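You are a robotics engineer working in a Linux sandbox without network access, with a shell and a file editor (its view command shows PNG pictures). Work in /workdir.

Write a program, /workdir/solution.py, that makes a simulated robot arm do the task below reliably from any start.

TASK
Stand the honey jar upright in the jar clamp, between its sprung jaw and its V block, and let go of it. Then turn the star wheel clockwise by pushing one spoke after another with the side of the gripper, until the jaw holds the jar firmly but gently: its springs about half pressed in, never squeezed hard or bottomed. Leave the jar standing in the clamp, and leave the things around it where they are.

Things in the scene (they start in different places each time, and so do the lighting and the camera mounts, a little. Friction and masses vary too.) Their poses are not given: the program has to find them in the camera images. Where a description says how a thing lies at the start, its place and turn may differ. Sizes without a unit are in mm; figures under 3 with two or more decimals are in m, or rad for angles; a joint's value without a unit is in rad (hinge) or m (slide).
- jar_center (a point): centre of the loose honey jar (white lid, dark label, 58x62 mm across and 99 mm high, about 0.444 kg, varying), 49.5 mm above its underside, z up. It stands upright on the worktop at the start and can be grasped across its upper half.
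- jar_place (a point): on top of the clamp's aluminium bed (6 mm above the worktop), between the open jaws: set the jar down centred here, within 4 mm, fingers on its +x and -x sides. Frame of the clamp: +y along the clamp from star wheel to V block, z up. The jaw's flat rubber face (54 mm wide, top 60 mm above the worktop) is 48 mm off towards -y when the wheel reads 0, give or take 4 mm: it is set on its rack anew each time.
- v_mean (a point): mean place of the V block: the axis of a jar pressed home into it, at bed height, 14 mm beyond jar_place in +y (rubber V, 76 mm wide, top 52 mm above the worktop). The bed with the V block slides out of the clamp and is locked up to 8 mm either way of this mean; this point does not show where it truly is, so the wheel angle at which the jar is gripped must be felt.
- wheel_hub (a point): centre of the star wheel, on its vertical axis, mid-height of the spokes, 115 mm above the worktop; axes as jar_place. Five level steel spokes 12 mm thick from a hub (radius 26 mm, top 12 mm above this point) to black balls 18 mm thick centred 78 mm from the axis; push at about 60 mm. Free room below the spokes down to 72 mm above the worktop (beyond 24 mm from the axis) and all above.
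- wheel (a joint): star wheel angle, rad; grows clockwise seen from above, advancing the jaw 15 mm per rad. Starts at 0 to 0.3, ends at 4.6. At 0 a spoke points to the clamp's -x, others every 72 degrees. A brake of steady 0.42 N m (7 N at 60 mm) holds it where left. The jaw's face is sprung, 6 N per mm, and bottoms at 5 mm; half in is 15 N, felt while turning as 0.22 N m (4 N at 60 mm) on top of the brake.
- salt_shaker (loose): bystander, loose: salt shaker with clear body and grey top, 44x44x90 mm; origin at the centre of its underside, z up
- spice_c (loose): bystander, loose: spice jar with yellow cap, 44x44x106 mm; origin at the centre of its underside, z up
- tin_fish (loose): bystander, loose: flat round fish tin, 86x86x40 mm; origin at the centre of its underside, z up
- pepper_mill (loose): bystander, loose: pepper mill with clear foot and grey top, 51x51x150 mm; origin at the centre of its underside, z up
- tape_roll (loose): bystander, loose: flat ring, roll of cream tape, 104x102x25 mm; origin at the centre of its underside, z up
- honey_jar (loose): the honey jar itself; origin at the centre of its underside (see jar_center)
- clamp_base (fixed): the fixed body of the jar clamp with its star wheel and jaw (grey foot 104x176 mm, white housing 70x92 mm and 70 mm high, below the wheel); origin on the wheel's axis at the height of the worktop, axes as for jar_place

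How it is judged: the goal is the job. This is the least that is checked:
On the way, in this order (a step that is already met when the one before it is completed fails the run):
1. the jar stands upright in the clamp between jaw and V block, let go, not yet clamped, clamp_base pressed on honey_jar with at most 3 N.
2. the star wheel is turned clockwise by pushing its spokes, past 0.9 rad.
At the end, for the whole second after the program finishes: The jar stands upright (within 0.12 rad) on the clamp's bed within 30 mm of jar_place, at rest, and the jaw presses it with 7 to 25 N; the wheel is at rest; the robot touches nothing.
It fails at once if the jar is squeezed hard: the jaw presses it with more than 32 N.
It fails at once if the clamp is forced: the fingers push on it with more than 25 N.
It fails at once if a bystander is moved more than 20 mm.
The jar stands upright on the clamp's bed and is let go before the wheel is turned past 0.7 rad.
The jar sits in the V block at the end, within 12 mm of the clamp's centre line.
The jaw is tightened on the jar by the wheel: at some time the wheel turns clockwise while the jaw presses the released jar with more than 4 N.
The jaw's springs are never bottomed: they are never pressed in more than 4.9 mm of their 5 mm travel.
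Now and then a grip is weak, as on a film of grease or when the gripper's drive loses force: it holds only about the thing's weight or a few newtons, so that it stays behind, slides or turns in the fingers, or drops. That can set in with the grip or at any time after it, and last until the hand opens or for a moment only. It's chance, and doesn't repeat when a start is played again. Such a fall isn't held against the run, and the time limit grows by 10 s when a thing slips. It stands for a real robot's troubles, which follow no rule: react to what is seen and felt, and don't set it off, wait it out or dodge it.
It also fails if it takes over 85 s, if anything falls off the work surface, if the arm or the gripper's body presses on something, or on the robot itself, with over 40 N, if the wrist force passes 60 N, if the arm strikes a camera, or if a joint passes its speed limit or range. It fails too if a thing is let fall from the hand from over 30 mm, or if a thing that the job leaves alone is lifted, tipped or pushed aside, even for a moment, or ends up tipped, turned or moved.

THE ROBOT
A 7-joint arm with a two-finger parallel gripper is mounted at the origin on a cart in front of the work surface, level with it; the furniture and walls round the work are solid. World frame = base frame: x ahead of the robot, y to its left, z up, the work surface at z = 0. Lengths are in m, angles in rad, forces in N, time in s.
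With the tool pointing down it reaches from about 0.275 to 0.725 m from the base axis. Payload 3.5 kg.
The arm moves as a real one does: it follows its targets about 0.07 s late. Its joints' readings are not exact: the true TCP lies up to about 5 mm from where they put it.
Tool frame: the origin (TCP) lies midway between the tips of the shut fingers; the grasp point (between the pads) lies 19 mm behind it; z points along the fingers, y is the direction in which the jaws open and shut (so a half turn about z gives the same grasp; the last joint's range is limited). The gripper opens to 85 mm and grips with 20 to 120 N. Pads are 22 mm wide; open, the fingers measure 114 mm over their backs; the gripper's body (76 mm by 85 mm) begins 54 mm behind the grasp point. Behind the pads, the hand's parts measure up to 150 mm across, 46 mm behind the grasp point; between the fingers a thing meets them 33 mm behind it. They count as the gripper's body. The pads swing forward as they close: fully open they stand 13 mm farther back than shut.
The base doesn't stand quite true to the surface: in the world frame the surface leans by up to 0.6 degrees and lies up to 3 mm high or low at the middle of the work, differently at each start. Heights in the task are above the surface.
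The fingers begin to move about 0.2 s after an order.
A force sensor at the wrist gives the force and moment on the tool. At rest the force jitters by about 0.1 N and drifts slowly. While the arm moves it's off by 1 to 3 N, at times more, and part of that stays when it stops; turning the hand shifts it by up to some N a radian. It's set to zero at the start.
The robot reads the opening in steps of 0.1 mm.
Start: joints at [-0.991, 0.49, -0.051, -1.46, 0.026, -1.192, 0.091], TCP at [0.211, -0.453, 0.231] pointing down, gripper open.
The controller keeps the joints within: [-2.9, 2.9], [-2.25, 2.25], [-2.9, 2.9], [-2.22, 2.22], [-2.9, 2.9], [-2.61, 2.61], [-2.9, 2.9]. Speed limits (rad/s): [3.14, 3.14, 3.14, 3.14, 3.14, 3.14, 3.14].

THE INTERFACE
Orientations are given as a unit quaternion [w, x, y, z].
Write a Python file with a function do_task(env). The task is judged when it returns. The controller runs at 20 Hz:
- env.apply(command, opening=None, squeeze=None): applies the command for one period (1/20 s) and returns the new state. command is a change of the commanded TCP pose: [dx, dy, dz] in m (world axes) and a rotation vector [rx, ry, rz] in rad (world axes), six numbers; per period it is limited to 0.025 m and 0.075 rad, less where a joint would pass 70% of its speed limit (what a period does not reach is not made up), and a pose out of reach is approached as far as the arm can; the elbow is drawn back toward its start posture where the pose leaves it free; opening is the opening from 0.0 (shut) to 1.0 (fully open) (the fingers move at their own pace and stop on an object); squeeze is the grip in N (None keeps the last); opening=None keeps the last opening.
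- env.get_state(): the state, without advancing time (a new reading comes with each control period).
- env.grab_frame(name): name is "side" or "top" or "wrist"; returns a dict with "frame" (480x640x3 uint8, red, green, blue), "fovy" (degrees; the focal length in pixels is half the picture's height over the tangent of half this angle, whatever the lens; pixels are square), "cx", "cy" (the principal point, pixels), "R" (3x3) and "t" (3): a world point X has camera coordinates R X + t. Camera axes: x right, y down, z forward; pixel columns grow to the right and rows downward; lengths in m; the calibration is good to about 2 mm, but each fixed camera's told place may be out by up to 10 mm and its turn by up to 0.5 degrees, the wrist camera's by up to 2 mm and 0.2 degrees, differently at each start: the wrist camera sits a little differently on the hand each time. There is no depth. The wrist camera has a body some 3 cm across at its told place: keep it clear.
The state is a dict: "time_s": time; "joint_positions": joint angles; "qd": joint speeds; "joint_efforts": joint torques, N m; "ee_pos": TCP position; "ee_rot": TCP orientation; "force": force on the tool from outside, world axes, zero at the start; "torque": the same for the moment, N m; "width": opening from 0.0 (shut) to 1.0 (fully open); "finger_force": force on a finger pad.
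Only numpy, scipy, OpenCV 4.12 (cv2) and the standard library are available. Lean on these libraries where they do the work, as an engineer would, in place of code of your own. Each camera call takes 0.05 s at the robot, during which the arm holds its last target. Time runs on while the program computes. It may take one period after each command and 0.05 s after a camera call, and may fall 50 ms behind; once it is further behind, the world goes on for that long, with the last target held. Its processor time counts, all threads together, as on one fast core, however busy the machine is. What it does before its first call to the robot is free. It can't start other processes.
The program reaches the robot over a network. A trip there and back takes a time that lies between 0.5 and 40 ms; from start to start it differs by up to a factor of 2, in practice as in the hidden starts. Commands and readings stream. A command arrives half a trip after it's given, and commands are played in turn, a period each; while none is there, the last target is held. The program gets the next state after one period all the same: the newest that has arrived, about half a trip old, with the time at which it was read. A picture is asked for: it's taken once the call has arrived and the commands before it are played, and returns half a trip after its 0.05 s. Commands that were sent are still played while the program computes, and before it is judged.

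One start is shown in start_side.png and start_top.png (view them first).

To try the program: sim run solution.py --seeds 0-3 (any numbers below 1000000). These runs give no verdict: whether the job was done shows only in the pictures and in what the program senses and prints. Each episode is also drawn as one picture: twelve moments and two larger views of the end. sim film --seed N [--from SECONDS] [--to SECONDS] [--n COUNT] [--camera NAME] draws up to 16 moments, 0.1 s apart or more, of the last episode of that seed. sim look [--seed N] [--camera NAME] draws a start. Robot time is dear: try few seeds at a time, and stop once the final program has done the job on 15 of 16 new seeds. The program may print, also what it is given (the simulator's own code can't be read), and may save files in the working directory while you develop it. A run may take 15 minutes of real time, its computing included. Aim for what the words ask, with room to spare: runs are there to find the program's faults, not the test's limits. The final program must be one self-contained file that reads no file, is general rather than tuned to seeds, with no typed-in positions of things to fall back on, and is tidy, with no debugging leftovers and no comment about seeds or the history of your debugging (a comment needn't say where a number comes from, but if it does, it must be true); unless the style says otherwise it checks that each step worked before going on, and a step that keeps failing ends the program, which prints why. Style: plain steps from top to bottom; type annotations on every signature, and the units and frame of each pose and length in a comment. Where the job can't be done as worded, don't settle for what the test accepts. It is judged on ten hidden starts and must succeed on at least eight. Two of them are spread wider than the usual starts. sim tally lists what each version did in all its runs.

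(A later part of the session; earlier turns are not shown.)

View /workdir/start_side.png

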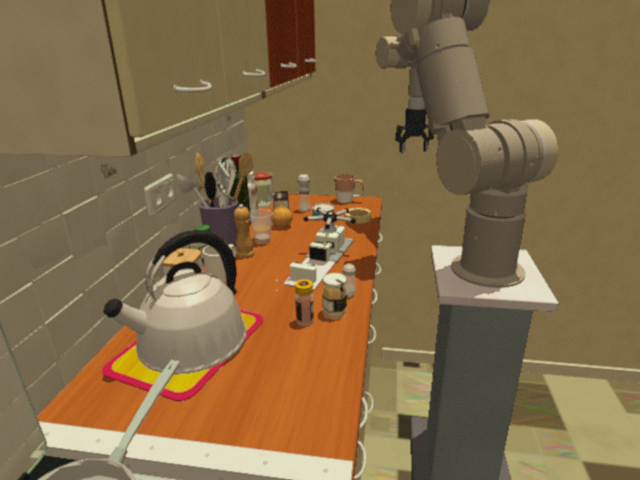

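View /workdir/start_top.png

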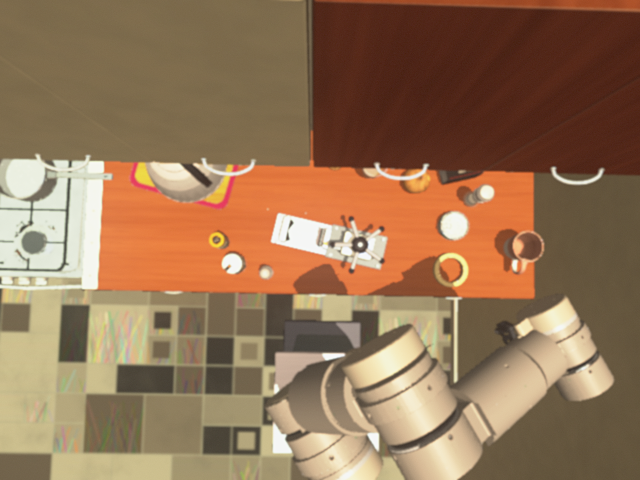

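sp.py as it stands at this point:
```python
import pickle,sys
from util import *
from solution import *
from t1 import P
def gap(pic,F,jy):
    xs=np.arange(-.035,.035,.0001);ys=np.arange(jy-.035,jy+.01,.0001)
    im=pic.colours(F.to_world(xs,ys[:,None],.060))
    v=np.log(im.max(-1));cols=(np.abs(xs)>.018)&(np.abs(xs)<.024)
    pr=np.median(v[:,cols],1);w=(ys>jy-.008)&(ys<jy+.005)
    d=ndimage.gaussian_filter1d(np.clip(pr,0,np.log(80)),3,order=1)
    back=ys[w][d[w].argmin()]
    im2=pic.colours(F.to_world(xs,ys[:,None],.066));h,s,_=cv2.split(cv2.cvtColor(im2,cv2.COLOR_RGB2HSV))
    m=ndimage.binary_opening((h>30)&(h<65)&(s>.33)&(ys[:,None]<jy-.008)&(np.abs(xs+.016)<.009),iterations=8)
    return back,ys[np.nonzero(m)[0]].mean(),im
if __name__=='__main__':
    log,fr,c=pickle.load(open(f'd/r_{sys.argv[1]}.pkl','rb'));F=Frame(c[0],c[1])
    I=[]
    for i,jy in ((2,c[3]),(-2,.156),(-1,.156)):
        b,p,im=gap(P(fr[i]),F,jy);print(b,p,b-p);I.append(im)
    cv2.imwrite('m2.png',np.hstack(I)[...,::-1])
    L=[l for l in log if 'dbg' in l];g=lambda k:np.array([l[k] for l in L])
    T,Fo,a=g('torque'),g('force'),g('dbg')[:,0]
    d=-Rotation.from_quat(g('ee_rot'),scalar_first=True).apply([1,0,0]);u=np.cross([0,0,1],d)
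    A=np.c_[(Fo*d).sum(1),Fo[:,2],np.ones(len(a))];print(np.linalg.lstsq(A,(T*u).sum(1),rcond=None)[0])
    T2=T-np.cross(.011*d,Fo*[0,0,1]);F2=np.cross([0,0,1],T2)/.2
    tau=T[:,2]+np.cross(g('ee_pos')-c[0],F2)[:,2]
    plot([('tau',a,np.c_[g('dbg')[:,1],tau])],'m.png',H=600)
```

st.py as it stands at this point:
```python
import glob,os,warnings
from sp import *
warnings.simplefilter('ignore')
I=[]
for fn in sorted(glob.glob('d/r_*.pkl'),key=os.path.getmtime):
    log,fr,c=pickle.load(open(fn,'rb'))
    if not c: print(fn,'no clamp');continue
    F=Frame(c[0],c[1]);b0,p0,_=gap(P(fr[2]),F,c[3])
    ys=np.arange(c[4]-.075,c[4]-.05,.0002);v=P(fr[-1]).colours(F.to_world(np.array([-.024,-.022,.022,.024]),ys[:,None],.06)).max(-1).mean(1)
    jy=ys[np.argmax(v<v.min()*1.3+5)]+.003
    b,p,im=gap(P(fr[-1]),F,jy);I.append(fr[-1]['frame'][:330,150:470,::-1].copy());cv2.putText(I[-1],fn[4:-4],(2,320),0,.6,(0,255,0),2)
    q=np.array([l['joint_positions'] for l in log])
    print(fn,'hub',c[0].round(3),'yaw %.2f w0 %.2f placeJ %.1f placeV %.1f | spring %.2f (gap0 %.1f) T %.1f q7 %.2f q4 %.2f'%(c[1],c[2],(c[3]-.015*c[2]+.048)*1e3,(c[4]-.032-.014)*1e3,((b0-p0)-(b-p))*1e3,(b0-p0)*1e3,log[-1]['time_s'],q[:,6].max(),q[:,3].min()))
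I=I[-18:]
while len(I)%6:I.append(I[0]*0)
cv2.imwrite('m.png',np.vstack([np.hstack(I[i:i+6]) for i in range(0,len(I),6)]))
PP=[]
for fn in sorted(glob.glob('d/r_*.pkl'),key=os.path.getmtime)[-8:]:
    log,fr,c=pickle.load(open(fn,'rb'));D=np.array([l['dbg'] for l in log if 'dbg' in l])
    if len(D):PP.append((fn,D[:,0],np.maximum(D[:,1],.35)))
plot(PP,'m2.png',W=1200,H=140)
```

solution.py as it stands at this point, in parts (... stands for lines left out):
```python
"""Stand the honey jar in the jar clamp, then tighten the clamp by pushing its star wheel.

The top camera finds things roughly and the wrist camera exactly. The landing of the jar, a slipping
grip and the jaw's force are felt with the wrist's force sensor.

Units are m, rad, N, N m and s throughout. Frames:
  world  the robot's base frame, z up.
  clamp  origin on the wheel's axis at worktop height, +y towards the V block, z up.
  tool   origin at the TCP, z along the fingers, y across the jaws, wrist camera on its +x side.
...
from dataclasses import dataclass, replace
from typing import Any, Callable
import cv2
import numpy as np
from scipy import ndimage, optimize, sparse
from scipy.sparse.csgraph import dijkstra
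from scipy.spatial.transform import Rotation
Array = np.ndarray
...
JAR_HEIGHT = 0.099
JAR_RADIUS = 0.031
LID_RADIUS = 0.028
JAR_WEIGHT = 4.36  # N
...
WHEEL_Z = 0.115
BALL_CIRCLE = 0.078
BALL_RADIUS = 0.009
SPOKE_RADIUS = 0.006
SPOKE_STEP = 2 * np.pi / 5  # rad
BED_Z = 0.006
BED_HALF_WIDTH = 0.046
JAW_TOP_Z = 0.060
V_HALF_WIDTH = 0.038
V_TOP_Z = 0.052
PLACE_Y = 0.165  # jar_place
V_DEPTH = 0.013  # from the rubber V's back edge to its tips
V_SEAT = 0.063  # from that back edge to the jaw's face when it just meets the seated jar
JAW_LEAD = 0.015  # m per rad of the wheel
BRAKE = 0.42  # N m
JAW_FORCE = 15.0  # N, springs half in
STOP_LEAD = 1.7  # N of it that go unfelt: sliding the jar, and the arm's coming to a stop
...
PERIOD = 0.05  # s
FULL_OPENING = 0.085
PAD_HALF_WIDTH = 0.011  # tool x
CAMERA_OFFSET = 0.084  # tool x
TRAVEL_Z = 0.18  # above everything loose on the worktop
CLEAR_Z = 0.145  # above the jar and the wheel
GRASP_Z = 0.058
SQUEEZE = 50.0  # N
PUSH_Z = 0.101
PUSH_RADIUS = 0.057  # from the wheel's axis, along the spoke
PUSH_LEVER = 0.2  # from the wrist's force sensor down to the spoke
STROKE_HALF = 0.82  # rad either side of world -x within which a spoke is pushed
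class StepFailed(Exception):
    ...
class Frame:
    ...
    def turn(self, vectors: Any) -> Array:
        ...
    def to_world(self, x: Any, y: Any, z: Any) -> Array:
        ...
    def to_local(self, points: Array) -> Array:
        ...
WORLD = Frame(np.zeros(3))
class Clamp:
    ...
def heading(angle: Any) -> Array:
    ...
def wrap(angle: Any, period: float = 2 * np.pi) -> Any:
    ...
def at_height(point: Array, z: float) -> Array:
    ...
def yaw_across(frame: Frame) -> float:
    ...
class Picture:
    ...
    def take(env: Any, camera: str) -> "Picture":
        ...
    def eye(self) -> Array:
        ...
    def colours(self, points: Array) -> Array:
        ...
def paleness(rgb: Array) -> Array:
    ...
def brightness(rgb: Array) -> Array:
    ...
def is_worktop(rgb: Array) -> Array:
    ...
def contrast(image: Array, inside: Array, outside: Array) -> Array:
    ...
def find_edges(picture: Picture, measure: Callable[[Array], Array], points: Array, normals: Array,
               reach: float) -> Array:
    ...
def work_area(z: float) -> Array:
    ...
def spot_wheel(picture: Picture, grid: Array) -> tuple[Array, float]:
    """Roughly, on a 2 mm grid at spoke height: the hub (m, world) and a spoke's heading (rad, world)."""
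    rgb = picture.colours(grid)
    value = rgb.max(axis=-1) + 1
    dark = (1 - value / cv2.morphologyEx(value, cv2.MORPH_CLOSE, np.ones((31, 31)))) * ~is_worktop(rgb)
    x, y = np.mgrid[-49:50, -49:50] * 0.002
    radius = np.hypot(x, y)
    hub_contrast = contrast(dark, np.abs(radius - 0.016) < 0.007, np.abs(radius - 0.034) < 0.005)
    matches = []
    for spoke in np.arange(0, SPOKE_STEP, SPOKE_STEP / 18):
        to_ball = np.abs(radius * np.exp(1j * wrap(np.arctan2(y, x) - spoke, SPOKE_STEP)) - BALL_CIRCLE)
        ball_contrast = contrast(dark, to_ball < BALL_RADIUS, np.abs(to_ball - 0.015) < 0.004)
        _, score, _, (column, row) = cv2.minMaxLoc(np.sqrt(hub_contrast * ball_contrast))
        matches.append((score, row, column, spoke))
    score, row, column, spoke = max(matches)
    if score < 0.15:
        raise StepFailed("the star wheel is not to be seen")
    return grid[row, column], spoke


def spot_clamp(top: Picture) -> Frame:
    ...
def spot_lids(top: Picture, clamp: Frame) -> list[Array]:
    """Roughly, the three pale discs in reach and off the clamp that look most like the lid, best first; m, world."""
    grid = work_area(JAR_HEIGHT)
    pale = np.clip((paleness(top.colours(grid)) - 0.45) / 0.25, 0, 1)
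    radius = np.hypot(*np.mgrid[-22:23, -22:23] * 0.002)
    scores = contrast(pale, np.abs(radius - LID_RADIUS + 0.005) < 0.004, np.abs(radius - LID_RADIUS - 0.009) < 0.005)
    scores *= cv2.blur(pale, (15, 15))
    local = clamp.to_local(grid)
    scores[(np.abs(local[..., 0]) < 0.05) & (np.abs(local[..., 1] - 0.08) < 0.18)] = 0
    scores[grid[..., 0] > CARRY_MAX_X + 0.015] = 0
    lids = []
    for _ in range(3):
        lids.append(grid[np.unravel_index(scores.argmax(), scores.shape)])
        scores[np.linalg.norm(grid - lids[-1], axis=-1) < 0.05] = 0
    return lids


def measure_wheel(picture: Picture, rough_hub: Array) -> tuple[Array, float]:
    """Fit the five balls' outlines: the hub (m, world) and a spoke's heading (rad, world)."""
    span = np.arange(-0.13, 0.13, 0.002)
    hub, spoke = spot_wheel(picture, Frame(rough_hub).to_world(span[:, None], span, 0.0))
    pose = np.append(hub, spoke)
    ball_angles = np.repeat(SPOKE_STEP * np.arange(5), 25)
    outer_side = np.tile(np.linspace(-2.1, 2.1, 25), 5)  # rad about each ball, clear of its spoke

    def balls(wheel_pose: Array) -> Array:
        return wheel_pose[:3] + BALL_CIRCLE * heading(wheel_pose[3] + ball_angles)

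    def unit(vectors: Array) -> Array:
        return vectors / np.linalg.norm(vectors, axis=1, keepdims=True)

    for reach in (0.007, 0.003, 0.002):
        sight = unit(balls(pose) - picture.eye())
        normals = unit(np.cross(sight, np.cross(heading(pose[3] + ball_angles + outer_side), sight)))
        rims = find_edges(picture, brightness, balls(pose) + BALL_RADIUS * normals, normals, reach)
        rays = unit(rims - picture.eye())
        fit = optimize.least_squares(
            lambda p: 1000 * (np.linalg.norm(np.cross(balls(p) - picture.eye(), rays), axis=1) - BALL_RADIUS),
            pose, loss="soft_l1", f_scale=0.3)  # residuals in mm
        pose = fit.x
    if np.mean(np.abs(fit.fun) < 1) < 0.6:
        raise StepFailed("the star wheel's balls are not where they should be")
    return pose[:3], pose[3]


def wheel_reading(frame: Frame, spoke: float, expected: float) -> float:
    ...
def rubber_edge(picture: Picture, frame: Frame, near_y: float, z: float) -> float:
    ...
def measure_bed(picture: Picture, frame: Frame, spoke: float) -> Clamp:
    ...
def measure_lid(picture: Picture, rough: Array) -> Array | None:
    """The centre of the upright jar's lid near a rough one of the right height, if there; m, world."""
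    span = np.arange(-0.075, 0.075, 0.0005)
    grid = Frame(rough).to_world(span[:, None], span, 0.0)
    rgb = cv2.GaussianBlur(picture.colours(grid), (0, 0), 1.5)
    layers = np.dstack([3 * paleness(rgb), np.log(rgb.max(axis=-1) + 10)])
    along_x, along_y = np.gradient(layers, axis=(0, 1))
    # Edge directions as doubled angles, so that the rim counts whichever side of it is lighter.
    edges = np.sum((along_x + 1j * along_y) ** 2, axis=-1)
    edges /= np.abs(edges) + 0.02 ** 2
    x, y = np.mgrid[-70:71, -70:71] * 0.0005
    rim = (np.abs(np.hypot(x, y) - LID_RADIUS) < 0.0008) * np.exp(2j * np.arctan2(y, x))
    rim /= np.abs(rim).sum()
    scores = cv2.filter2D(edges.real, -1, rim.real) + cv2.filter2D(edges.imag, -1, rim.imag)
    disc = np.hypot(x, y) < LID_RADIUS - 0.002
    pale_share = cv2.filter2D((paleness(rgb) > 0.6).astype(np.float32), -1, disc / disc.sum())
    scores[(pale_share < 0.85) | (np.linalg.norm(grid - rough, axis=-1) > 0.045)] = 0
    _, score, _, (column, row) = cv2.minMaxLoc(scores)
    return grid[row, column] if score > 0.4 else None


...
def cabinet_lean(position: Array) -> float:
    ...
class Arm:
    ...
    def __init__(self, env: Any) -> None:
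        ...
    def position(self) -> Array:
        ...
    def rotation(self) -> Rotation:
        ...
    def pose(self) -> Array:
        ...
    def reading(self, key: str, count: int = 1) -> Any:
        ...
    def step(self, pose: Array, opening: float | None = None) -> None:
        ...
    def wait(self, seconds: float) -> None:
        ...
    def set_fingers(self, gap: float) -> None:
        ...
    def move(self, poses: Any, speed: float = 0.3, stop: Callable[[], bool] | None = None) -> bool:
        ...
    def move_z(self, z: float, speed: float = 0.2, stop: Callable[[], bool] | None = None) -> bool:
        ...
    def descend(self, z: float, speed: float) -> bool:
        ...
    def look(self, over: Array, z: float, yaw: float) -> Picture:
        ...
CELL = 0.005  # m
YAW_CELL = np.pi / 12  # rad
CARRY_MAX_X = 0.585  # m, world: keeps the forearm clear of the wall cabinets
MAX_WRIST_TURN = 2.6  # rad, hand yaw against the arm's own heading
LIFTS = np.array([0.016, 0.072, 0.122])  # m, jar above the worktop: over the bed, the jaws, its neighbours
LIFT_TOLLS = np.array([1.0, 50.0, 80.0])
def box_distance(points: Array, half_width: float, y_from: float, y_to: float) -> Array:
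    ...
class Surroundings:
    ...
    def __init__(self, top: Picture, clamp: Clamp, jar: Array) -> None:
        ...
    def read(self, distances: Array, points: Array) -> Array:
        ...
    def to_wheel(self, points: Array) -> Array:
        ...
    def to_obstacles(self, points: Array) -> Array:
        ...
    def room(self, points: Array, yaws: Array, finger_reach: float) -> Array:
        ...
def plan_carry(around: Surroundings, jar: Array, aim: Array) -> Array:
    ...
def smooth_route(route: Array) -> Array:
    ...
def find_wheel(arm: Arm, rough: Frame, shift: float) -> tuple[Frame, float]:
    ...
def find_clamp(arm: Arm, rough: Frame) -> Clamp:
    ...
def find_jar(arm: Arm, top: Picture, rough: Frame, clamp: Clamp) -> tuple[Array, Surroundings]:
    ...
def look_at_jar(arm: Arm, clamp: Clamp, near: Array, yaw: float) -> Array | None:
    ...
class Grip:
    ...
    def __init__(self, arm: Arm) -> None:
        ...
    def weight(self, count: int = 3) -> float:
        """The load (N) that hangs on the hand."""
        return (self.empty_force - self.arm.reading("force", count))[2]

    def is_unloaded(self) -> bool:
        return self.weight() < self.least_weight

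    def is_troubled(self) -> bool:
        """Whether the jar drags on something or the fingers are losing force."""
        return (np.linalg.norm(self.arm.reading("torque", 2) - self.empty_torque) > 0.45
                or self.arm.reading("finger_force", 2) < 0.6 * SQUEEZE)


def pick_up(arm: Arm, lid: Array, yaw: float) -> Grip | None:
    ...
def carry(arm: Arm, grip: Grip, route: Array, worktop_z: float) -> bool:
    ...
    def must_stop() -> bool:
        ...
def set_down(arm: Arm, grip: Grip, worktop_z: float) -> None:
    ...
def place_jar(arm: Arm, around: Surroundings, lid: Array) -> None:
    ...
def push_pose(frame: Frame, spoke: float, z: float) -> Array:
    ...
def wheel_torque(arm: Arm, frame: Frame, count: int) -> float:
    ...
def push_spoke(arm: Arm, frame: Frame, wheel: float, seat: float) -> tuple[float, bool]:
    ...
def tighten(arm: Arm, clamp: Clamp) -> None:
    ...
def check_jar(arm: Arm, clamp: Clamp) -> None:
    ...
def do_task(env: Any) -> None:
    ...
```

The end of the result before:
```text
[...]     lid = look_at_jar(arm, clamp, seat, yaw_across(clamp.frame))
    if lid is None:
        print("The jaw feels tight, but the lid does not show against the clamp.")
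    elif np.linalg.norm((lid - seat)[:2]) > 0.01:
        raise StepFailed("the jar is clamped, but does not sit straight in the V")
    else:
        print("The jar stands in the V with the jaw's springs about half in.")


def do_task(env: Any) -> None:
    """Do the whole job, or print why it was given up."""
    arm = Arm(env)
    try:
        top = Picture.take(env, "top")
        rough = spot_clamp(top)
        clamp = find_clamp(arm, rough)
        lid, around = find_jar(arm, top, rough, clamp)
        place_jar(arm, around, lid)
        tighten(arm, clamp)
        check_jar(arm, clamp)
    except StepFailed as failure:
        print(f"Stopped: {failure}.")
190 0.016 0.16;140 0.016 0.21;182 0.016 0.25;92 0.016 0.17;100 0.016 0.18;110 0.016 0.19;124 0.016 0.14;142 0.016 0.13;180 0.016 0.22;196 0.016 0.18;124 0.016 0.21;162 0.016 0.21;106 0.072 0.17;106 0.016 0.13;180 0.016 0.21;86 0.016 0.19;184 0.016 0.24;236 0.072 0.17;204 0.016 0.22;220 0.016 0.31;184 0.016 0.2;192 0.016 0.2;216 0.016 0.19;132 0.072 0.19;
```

```bash
cd /workdir; python3 - <<'E'
s=open('solution.py').read()
def rep(a,b):
    global s
    assert s.count(a)==1,a
    s=s.replace(a,b)
rep("the wrist camera exactly","the wrist camera closely")
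rep("(paleness(rgb) > 0.6)","(paleness(rgb) > 0.53)")
rep('''< 0.004:
            return
''','''< 0.004:
            print(f"The jar stands {1000 * np.linalg.norm(miss):.1f} mm from its place.")
            return
''')
rep('''            if tight:
                return
''','''            if tight:
                print(f"The jaw feels tight with the wheel at {wheel:.2f} rad; it was due to bite near {seat:.2f}.")
                return
''')
rep("def is_troubled(self) -> bool:\n        \"\"\"Whether the jar drags on something or","def is_troubled(self) -> bool:\n        \"\"\"Whether the jar drags on something (a moment, N m) or")
rep("    x, y = np.mgrid[-49:50, -49:50] * 0.002\n","    x, y = np.mgrid[-49:50, -49:50] * 0.002  # m from the hub, world axes\n")
rep("-22:23] * 0.002)\n","-22:23] * 0.002)  # m from the disc's centre\n")
rep("    span = np.arange(-0.13, 0.13, 0.002)\n","    span = np.arange(-0.13, 0.13, 0.002)  # m from the rough hub, world axes\n")
rep("    span = np.arange(-0.075, 0.075, 0.0005)\n","    span = np.arange(-0.075, 0.075, 0.0005)  # m from the rough centre, world axes\n")
rep("-70:71] * 0.0005\n","-70:71] * 0.0005  # m from the lid's centre, world axes\n")
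rep("(0.007, 0.003, 0.002):\n","(0.007, 0.003, 0.002):  # m\n")
open('solution.py','w').write(s)
E
cat > fs.py <<'E'
# spring compression from the end view of each episode picture, using one logged end-view calibration
import sys,warnings
from sp import *
warnings.simplefilter('ignore')
log,fr,c=pickle.load(open('d/r_12851.pkl','rb'));F=Frame(c[0],c[1]);I=[]
for fn in sys.argv[1:]:
    im=cv2.imread(fn);w=cv2.resize(im[675:,:600],(640,480),interpolation=cv2.INTER_CUBIC)
    p=P(dict(fr[-1],frame=np.clip(w[...,::-1]*1.0+8,0,255)))
    xs,ys=np.arange(-.04,.01,.0002),np.arange(.115,.15,.0002)
    h,s,_=cv2.split(cv2.cvtColor(p.colours(F.to_world(xs,ys[:,None],.066)),cv2.COLOR_RGB2HSV))
    r,k=np.nonzero(ndimage.binary_opening((h>30)&(h<65)&(s>.36),iterations=10))
    try:
        G=Frame(F.to_world(xs[k].mean()+.016,0,0),F.yaw);b,q,_=gap(p,G,ys[r].mean()+.02);v=19.2-(b-q)*1e3
    except Exception:v=np.nan
    print(fn,'spring %.1f'%v)
    t=np.vstack([im[675:975,60:540],im[800:1000,660:1140]]);cv2.putText(t,fn.split('_')[-1][:-4]+' %.1f'%v,(4,290),0,.7,(0,255,0),2);I.append(t)
cv2.imwrite('m.png',np.vstack([np.hstack(I[i:i+4]) for i in range(0,len(I),4)]))
E
sim run solution.py --seeds 1000-1007 | grep -v -e drawn -e printed; python3 fs.py pics/film_*_100[0-7].png
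```

View /workdir/m.png

```text
seed 1000: ran (51.65 s, 0.28 s of it while the program computed)
  peaks (forces smoothed over 0.04 s; joint_speed as a share of its limit): {'wrist_N': 12.68, 'joint_speed': 0.42}
    The jar stands 0.6 mm from its place.
    The jaw feels tight with the wheel at 2.33 rad; it was due to bite near 1.95.
    The jar stands in the V with the jaw's springs about half in.
seed 1001: ran (45.83 s, 0.27 s of it while the program computed)
  peaks (forces smoothed over 0.04 s; joint_speed as a share of its limit): {'wrist_N': 13.75, 'joint_speed': 0.3}
    The jar stands 1.2 mm from its place.
    The jaw feels tight with the wheel at 2.24 rad; it was due to bite near 1.92.
    The jar stands in the V with the jaw's springs about half in.
seed 1002: ran (48.2 s, 0.24 s of it while the program computed)
  peaks (forces smoothed over 0.04 s; joint_speed as a share of its limit): {'wrist_N': 13.01, 'joint_speed': 0.31}
    The jar stands 0.6 mm from its place.
    The jaw feels tight with the wheel at 2.77 rad; it was due to bite near 2.34.
    The jar stands in the V with the jaw's springs about half in.
seed 1003: ran (40.65 s, 0.23 s of it while the program computed)
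  peaks (forces smoothed over 0.04 s; joint_speed as a share of its limit): {'wrist_N': 15.01, 'joint_speed': 0.31}
    The jar stands 0.6 mm from its place.
    The jaw feels tight with the wheel at 2.37 rad; it was due to bite near 2.14.
    The jar stands in the V with the jaw's springs about half in.
seed 1004: ran (48.1 s, 0.33 s of it while the program computed)
  peaks (forces smoothed over 0.04 s; joint_speed as a share of its limit): {'wrist_N': 12.92, 'joint_speed': 0.31}
    The jar stands 0.6 mm from its place.
    The jaw feels tight with the wheel at 2.81 rad; it was due to bite near 2.57.
    The jar stands in the V with the jaw's springs about half in.
seed 1005: ran (42.54 s, 0.23 s of it while the program computed)
  peaks (forces smoothed over 0.04 s; joint_speed as a share of its limit): {'wrist_N': 15.46, 'joint_speed': 0.31}
    The jar stands 1.5 mm from its place.
    The jaw feels tight with the wheel at 3.03 rad; it was due to bite near 2.64.
    The jar stands in the V with the jaw's springs about half in.
seed 1006: ran (45.98 s, 0.26 s of it while the program computed)
  peaks (forces smoothed over 0.04 s; joint_speed as a share of its limit): {'wrist_N': 13.13, 'joint_speed': 0.31}
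    The jar stands 2.2 mm from its place.
    The jaw feels tight with the wheel at 2.51 rad; it was due to bite near 2.15.
    The jar stands in the V with the jaw's springs about half in.
seed 1007: ran (41.39 s, 0.33 s of it while the program computed)
  peaks (forces smoothed over 0.04 s; joint_speed as a share of its limit): {'wrist_N': 18.8, 'joint_speed': 0.31}
    The jar stands 0.9 mm from its place.
    The jaw feels tight with the wheel at 2.56 rad; it was due to bite near 2.23.
    The jar stands in the V with the jaw's springs about half in.
8 run
pics/film_34_1000.png spring 2.8
pics/film_34_1001.png spring 3.0
pics/film_34_1002.png spring 3.4
pics/film_34_1003.png spring 2.8
pics/film_34_1004.png spring 3.0
pics/film_34_1005.png spring 2.9
pics/film_34_1006.png spring 2.8
pics/film_34_1007.png spring 2.9
```

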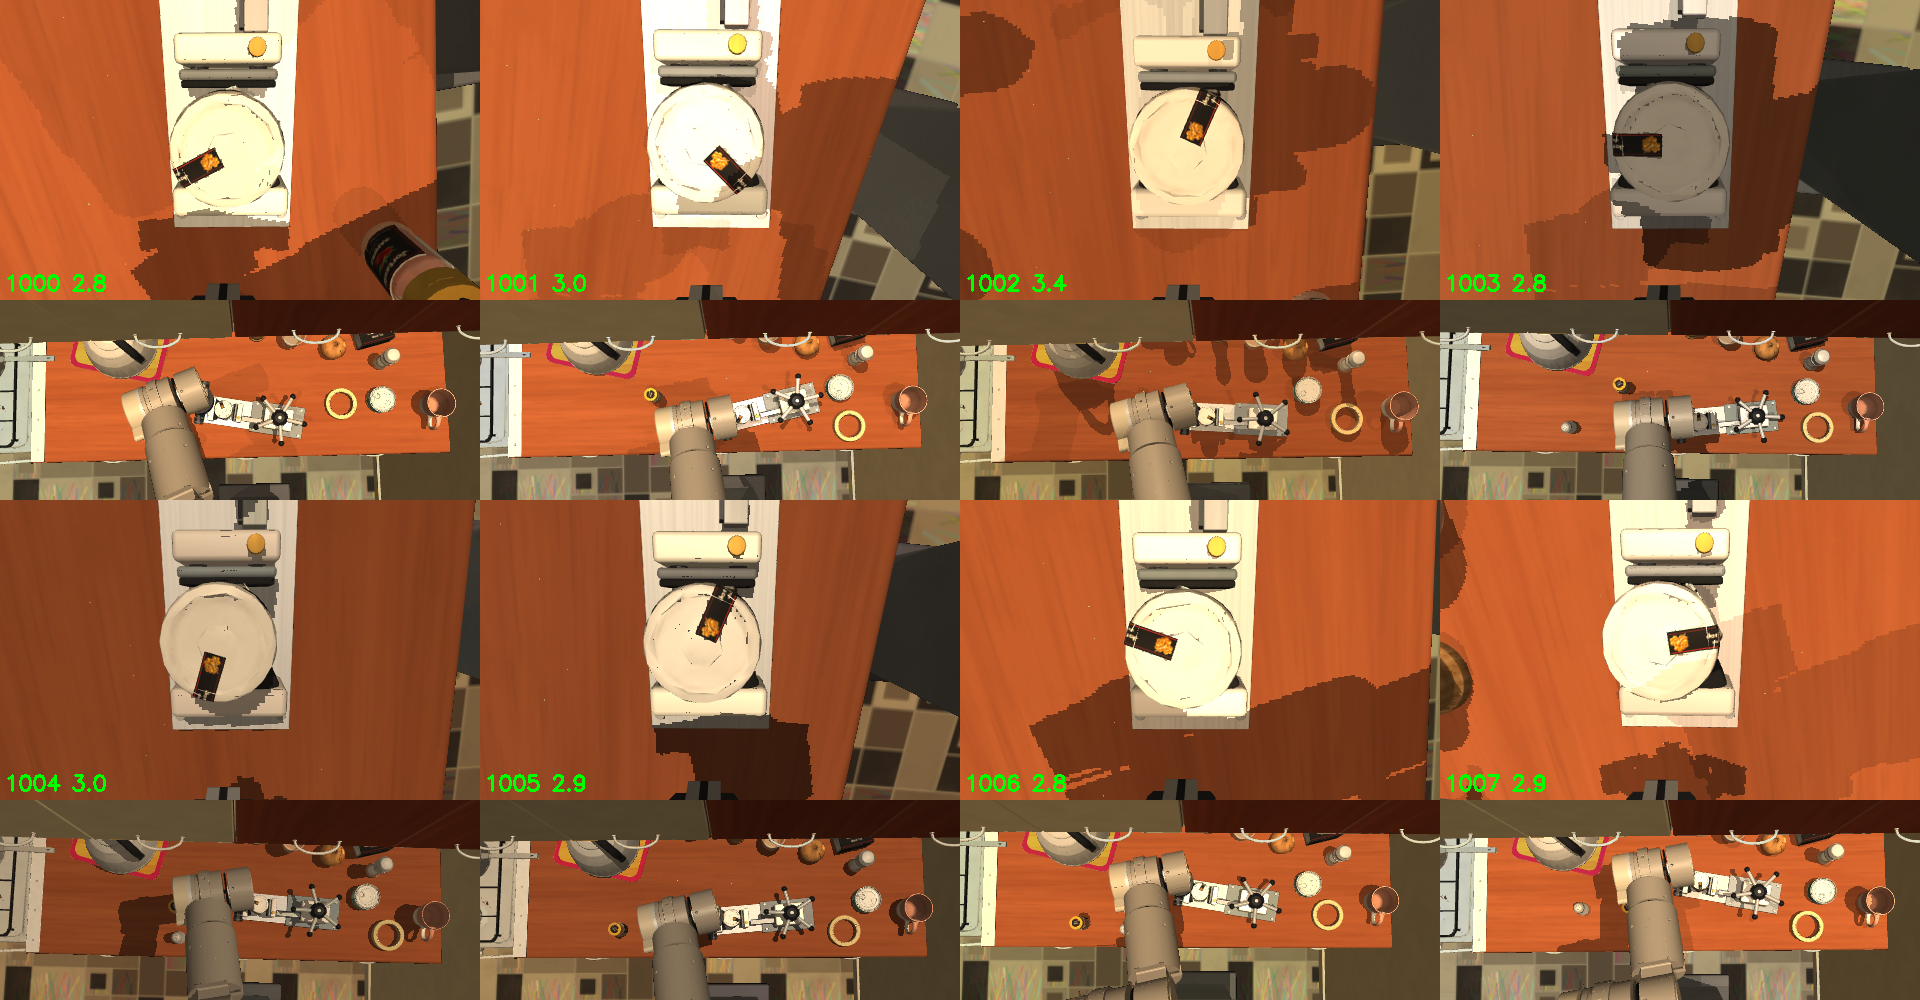

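```bash
cd /workdir; python3 st.py | grep -e 24781 -e 54090 -e 29529 -e 12851 | cut -c1-14,88-125; python3 fs.py pics/film_26_*.png; sim run solution.py --seeds 1008-1015 | grep -v -e drawn -e printed; python3 fs.py pics/film_*_100[89].png pics/film_*_101[0-5].png
python3 - <<'E'
import cv2,glob,numpy as np
I=[]
for s in range(1000,1016):
    im=cv2.imread(glob.glob(f'pics/film_*_{s}.png')[0]);a=im[80:180,90:200];b=im[530:630,990:1100]
    t=cv2.resize(np.hstack([a,cv2.convertScaleAbs(cv2.absdiff(a,b),alpha=3)]),None,fx=2.2,fy=2.2,interpolation=cv2.INTER_CUBIC);cv2.putText(t,str(s),(2,14),0,.5,(0,255,0));I.append(t)
cv2.imwrite('m2.png',np.vstack([np.hstack(I[i:i+4]) for i in range(0,16,4)]))
E
```

View /workdir/m.png

View /workdir/m2.png

```text
d/r_12851.pkl pring 2.81 (gap0 19.1) T 50.1 q7 2.53 
d/r_24781.pkl spring 2.57 (gap0 19.2) T 50.7 q7 2.19
d/r_29529.pkl spring 2.56 (gap0 19.1) T 61.1 q7 2.50
d/r_54090.pkl spring 2.28 (gap0 19.1) T 65.9 q7 2.23
pics/film_26_24.png spring -1.1
pics/film_26_25.png spring 4.6
pics/film_26_28.png spring -0.7
pics/film_26_30.png spring 3.0
seed 1008: ran (45.43 s, 0.27 s of it while the program computed)
  peaks (forces smoothed over 0.04 s; joint_speed as a share of its limit): {'wrist_N': 12.61, 'joint_speed': 0.31}
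    The jar stands 1.2 mm from its place.
    The jaw feels tight with the wheel at 2.92 rad; it was due to bite near 2.61.
    The jar stands in the V with the jaw's springs about half in.
seed 1009: ran (51.35 s, 0.23 s of it while the program computed)
  peaks (forces smoothed over 0.04 s; joint_speed as a share of its limit): {'wrist_N': 13.38, 'joint_speed': 0.31}
    The jar stayed behind.
    The jar is not at its place yet: grasping it anew.
    The jar stands 2.1 mm from its place.
    The jaw feels tight with the wheel at 2.37 rad; it was due to bite near 2.08.
    The jar stands in the V with the jaw's springs about half in.
seed 1010: ran (50.61 s, 0.25 s of it while the program computed)
  peaks (forces smoothed over 0.04 s; joint_speed as a share of its limit): {'wrist_N': 13.52, 'joint_speed': 0.32}
    The jar stands 2.4 mm from its place.
    The jaw feels tight with the wheel at 2.58 rad; it was due to bite near 2.28.
    The jar stands in the V with the jaw's springs about half in.
seed 1011: ran (49.71 s, 0.29 s of it while the program computed)
  peaks (forces smoothed over 0.04 s; joint_speed as a share of its limit): {'wrist_N': 12.54, 'joint_speed': 0.31}
    The jar stands 1.7 mm from its place.
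    The jaw feels tight with the wheel at 2.44 rad; it was due to bite near 2.14.
    The jar stands in the V with the jaw's springs about half in.
seed 1012: ran (36.72 s, 0.26 s of it while the program computed)
  peaks (forces smoothed over 0.04 s; joint_speed as a share of its limit): {'wrist_N': 16.22, 'joint_speed': 0.31}
    The jar stands 2.3 mm from its place.
    The jaw feels tight with the wheel at 2.40 rad; it was due to bite near 2.11.
    The jar stands in the V with the jaw's springs about half in.
seed 1013: ran (46.44 s, 0.33 s of it while the program computed)
  peaks (forces smoothed over 0.04 s; joint_speed as a share of its limit): {'wrist_N': 12.71, 'joint_speed': 0.42}
    The jar stands 2.5 mm from its place.
    The jaw feels tight with the wheel at 2.27 rad; it was due to bite near 2.06.
    The jar stands in the V with the jaw's springs about half in.
seed 1014: ran (40.43 s, 0.26 s of it while the program computed)
  peaks (forces smoothed over 0.04 s; joint_speed as a share of its limit): {'wrist_N': 12.09, 'joint_speed': 0.43}
    The jar stands 1.4 mm from its place.
    The jaw feels tight with the wheel at 2.01 rad; it was due to bite near 1.69.
    The jar stands in the V with the jaw's springs about half in.
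seed 1015: ran (45.75 s, 0.23 s of it while the program computed)
  peaks (forces smoothed over 0.04 s; joint_speed as a share of its limit): {'wrist_N': 13.06, 'joint_speed': 0.32}
    The jar stands 2.2 mm from its place.
    The jaw feels tight with the wheel at 2.18 rad; it was due to bite near 1.91.
    The jar stands in the V with the jaw's springs about half in.
8 run
pics/film_42_1008.png spring 3.8
pics/film_42_1009.png spring -1.0
pics/film_42_1010.png spring -0.6
pics/film_42_1011.png spring 3.8
pics/film_42_1012.png spring 3.0
pics/film_42_1013.png spring -1.2
pics/film_42_1014.png spring 5.4
pics/film_42_1015.png spring 2.6
```

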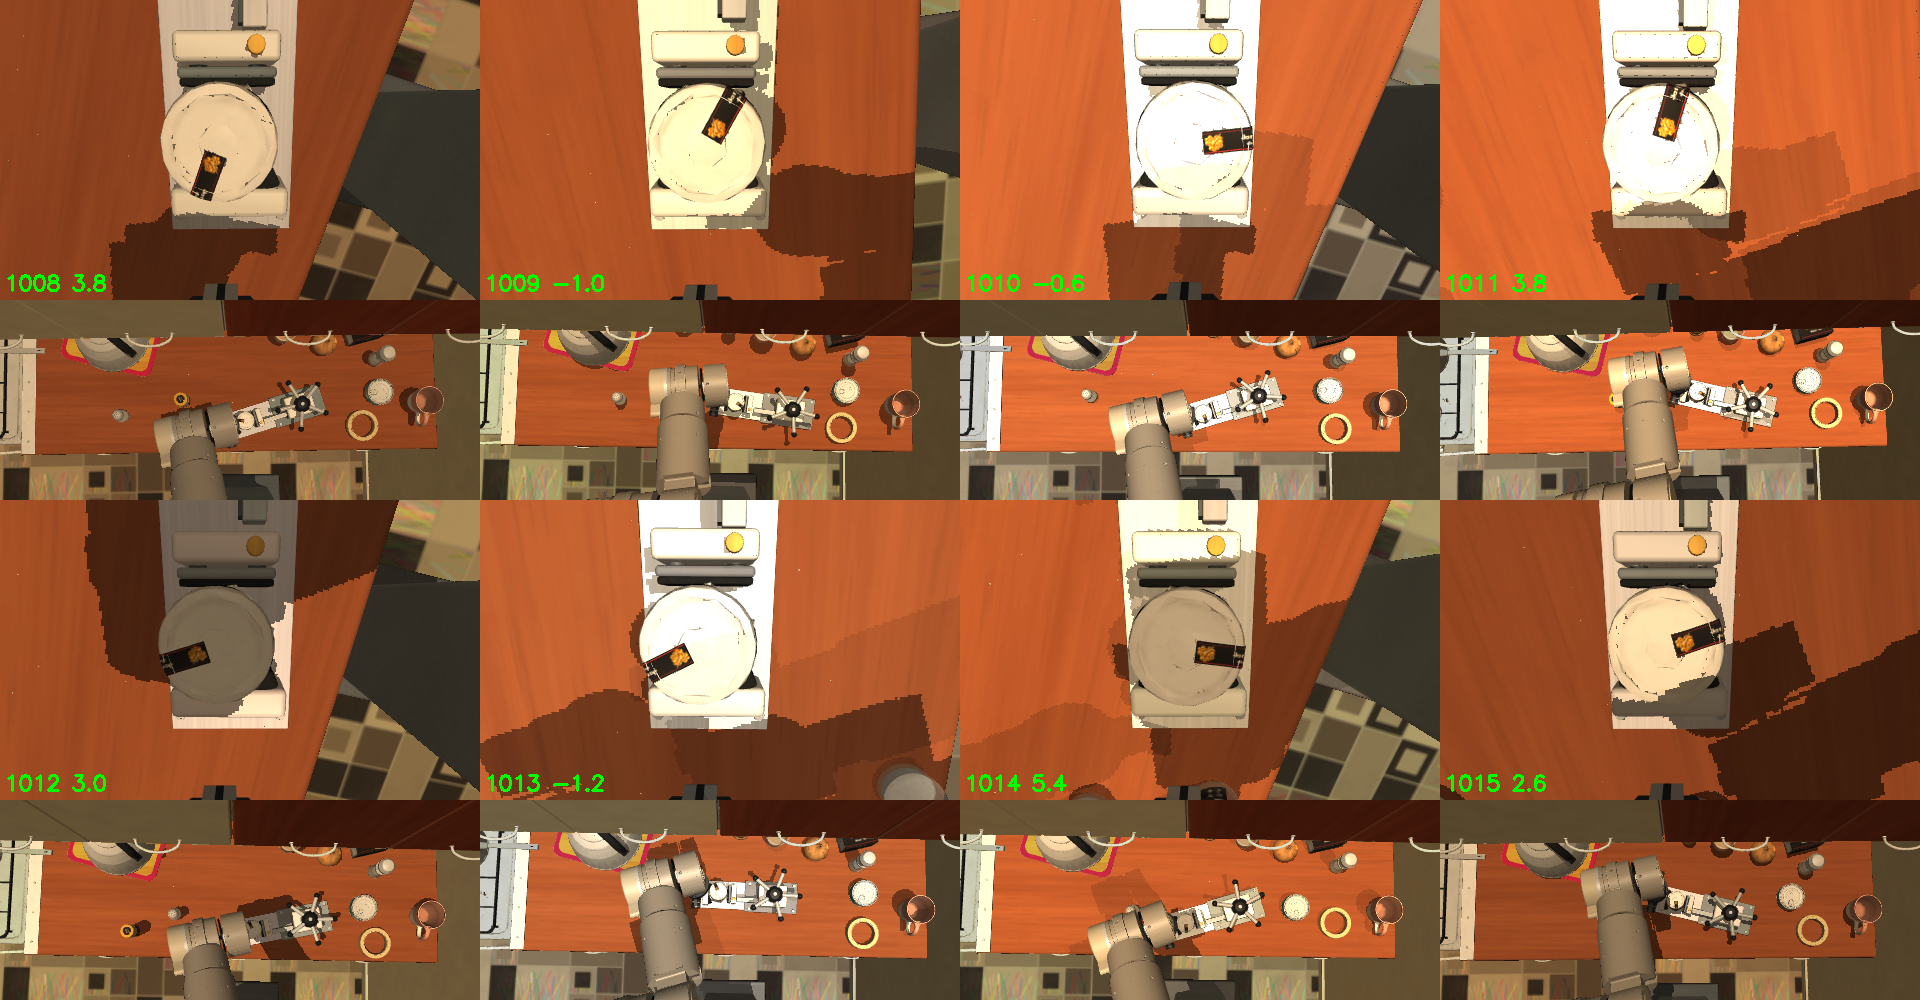

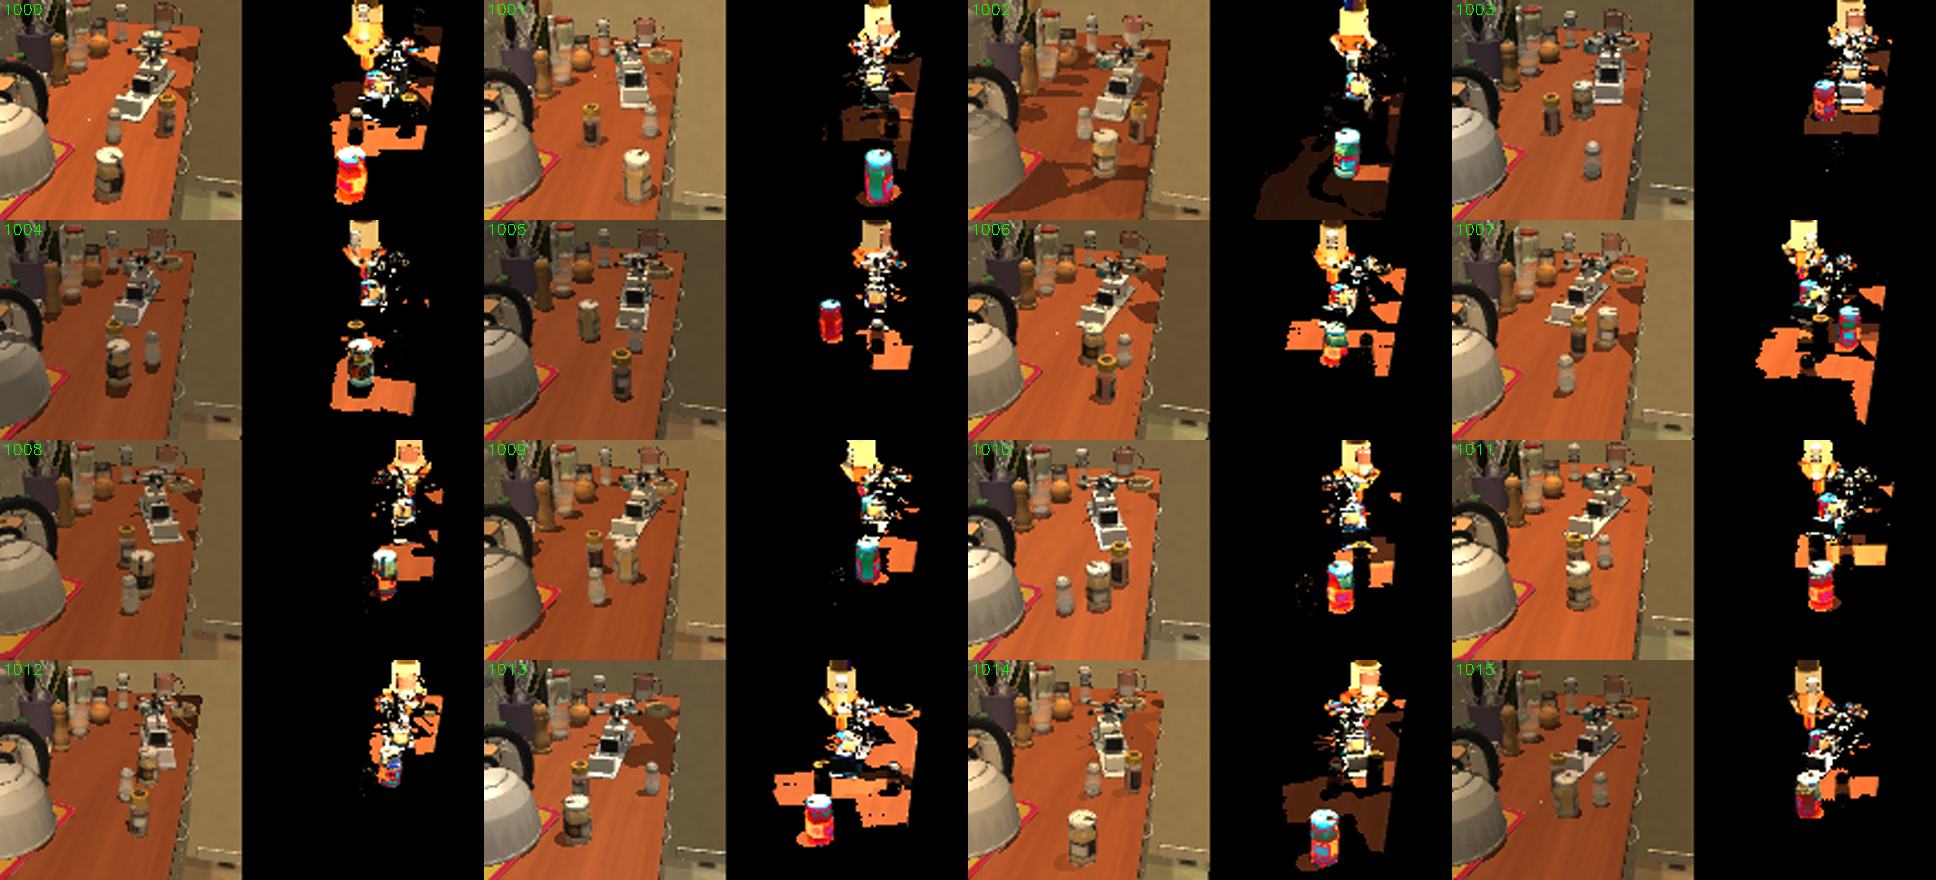

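```bash
cd /workdir; cat > fs.py <<'E'
import sys
from sp import *
log,fr,c=pickle.load(open('d/r_12851.pkl','rb'));F=Frame(c[0],c[1]);I=[]
for fn in sys.argv[1:]:
    w=cv2.resize(cv2.imread(fn)[675:,:600],(640,480),interpolation=cv2.INTER_CUBIC);p=P(dict(fr[-1],frame=w[...,::-1]))
    xs,ys=np.arange(-.04,.04,.0002),np.arange(.122,.168,.0002)
    top=p.colours(F.to_world(xs,ys[:,None],.066));R=np.hypot(*np.mgrid[-33:34,-33:34])*.2
    sc=contrast(1-paleness(top),R<4.8,(R>5.3)&(R<6.5));sc[140:]=0;sc[:,220:]=0;sc[:,:50]=0
    r,k=np.unravel_index(sc.argmax(),sc.shape)
    im=p.colours(F.to_world(xs,ys[:,None],.060));x=np.abs(xs-xs[k]-.016)
    v=np.median(np.log(im.max(-1)+5)[:,(x>.019)&(x<.024)],1);win=np.nonzero((ys>ys[r]+.0135)&(ys<ys[r]+.025))[0]
    m=win[ndimage.uniform_filter1d(v,17)[win].argmin()];d=np.gradient(np.exp(v));e=m-16+d[m-16:m].argmin()
    s=19.2-(ys[e]-ys[r])*1e3;print(fn[10:-4],'%.1f'%s,end='; ')
    t=im[...,::-1].astype(np.uint8).copy();cv2.circle(t,(k,r),2,(255,0,0),-1);t[e,::4]=(0,255,0);cv2.putText(t,fn[10:-4]+' %.1f'%s,(200,30),0,.7,(0,120,0),2);I.append(t)
cv2.imwrite('m.png',np.vstack([np.hstack(I[i:i+4]) for i in range(0,len(I),4)]))
E
python3 fs.py pics/film_26_*.png pics/film_*_10[01][0-9].png; echo; sim tally; grep -n -i -e dbg -e seed -e 'open(' solution.py
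```

View /workdir/m.png

```text
26_24 2.8; 26_25 3.2; 26_28 3.2; 26_30 3.4; 34_1000 3.2; 34_1001 3.2; 34_1002 3.4; 34_1003 3.0; 34_1004 3.2; 34_1005 3.0; 34_1006 3.2; 34_1007 3.2; 42_1008 2.8; 42_1009 3.0; 42_1010 3.2; 42_1011 3.4; 42_1012 3.2; 42_1013 2.8; 42_1014 3.0; 42_1015 2.8; 
version 1, p0.py: 1 runs, on seeds 0; peak wrist force 0 N, highest fall 0 mm, largest shift of a thing to be left alone 0 mm
version 2, p1.py: 1 runs, on seeds 0; peak wrist force 3 N, highest fall 0 mm, largest shift of a thing to be left alone 0 mm
version 3, dev.py: 1 runs, on seeds 0; peak wrist force 13 N, highest fall 0 mm, largest shift of a thing to be left alone 0 mm
version 4, dev.py: 4 runs, on seeds 1-4; peak wrist force 17 N, highest fall 0 mm, largest shift of a thing to be left alone 0 mm
version 5, p2.py: 1 runs, on seeds 0; peak wrist force 3 N, highest fall 0 mm, largest shift of a thing to be left alone 0 mm
version 6, dev.py: 6 runs, on seeds 2,10,12,17,20,23; peak wrist force 16 N, highest fall 0 mm, largest shift of a thing to be left alone 0 mm
version 7, dev.py: 8 runs, on seeds 23-30; peak wrist force 20 N, highest fall 0 mm, largest shift of a thing to be left alone 0 mm
version 8, slip.py: 4 runs, on seeds 24-25,28,30; peak wrist force 18 N, highest fall 2 mm, largest shift of a thing to be left alone 0 mm
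version 9, solution.py as it stands: 16 runs, on seeds 1000-1015; peak wrist force 19 N, highest fall 0 mm, largest shift of a thing to be left alone 0 mm
```

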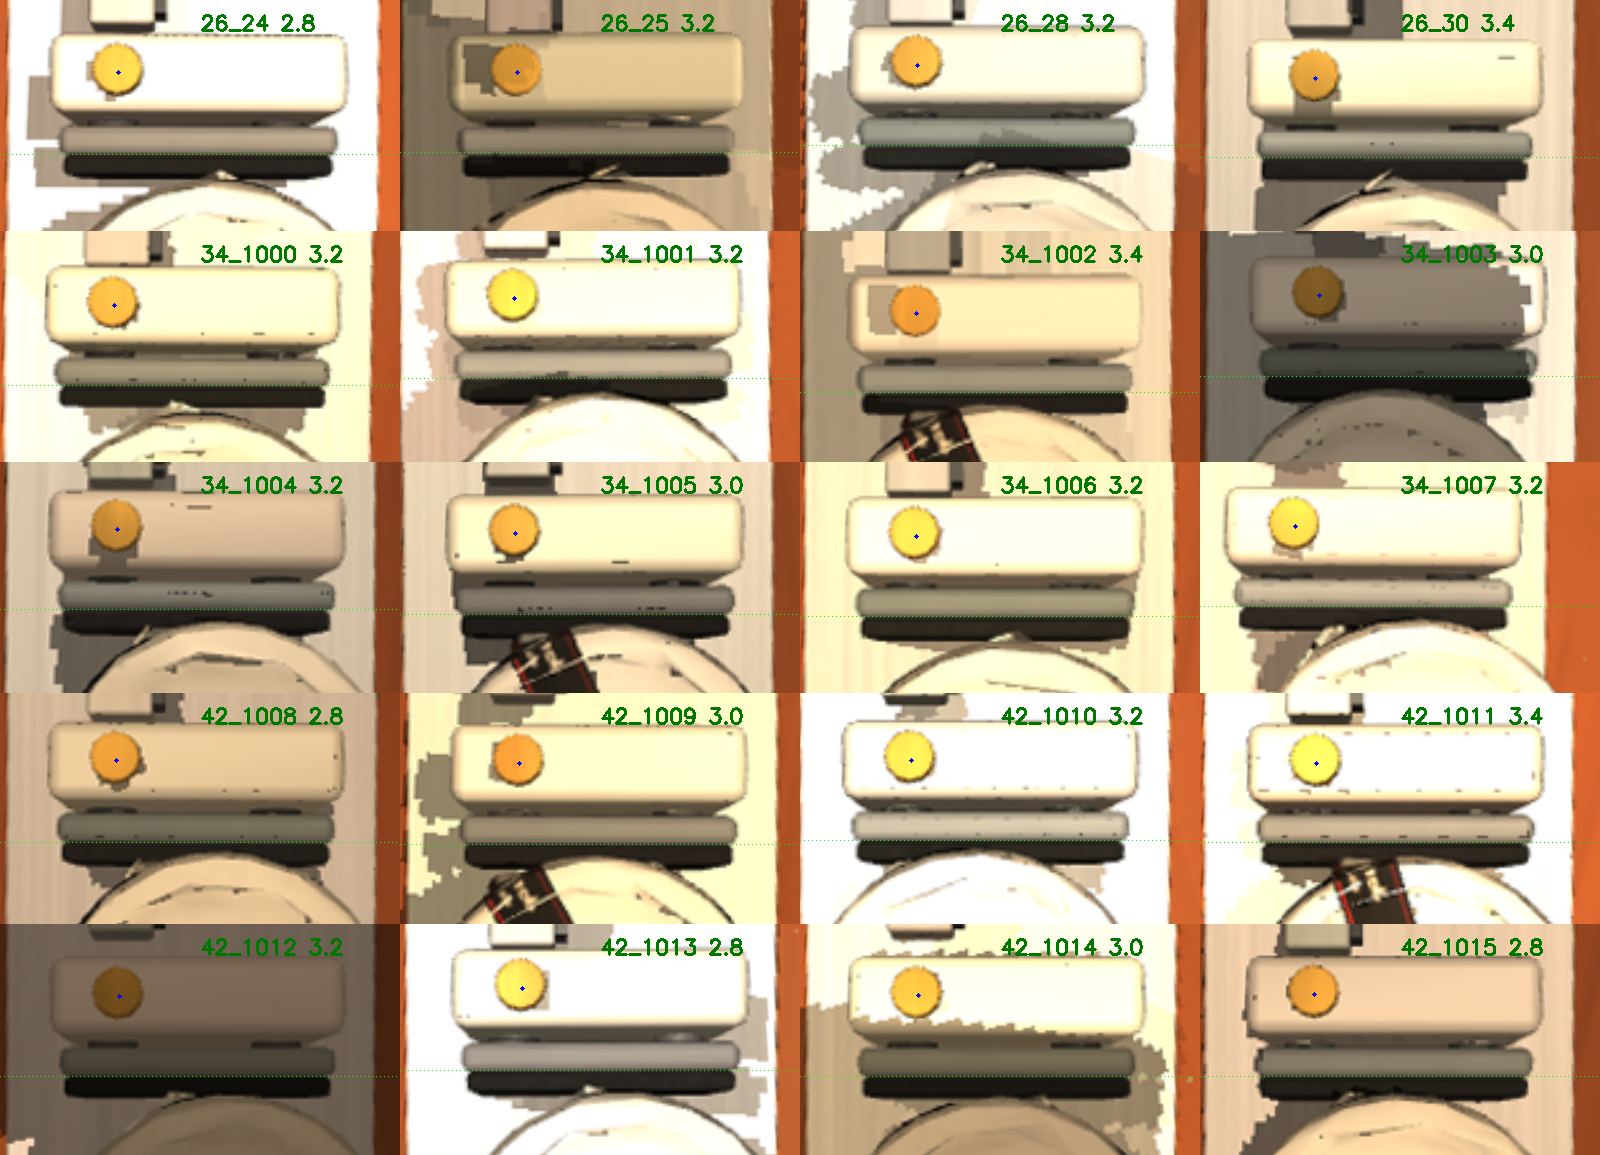

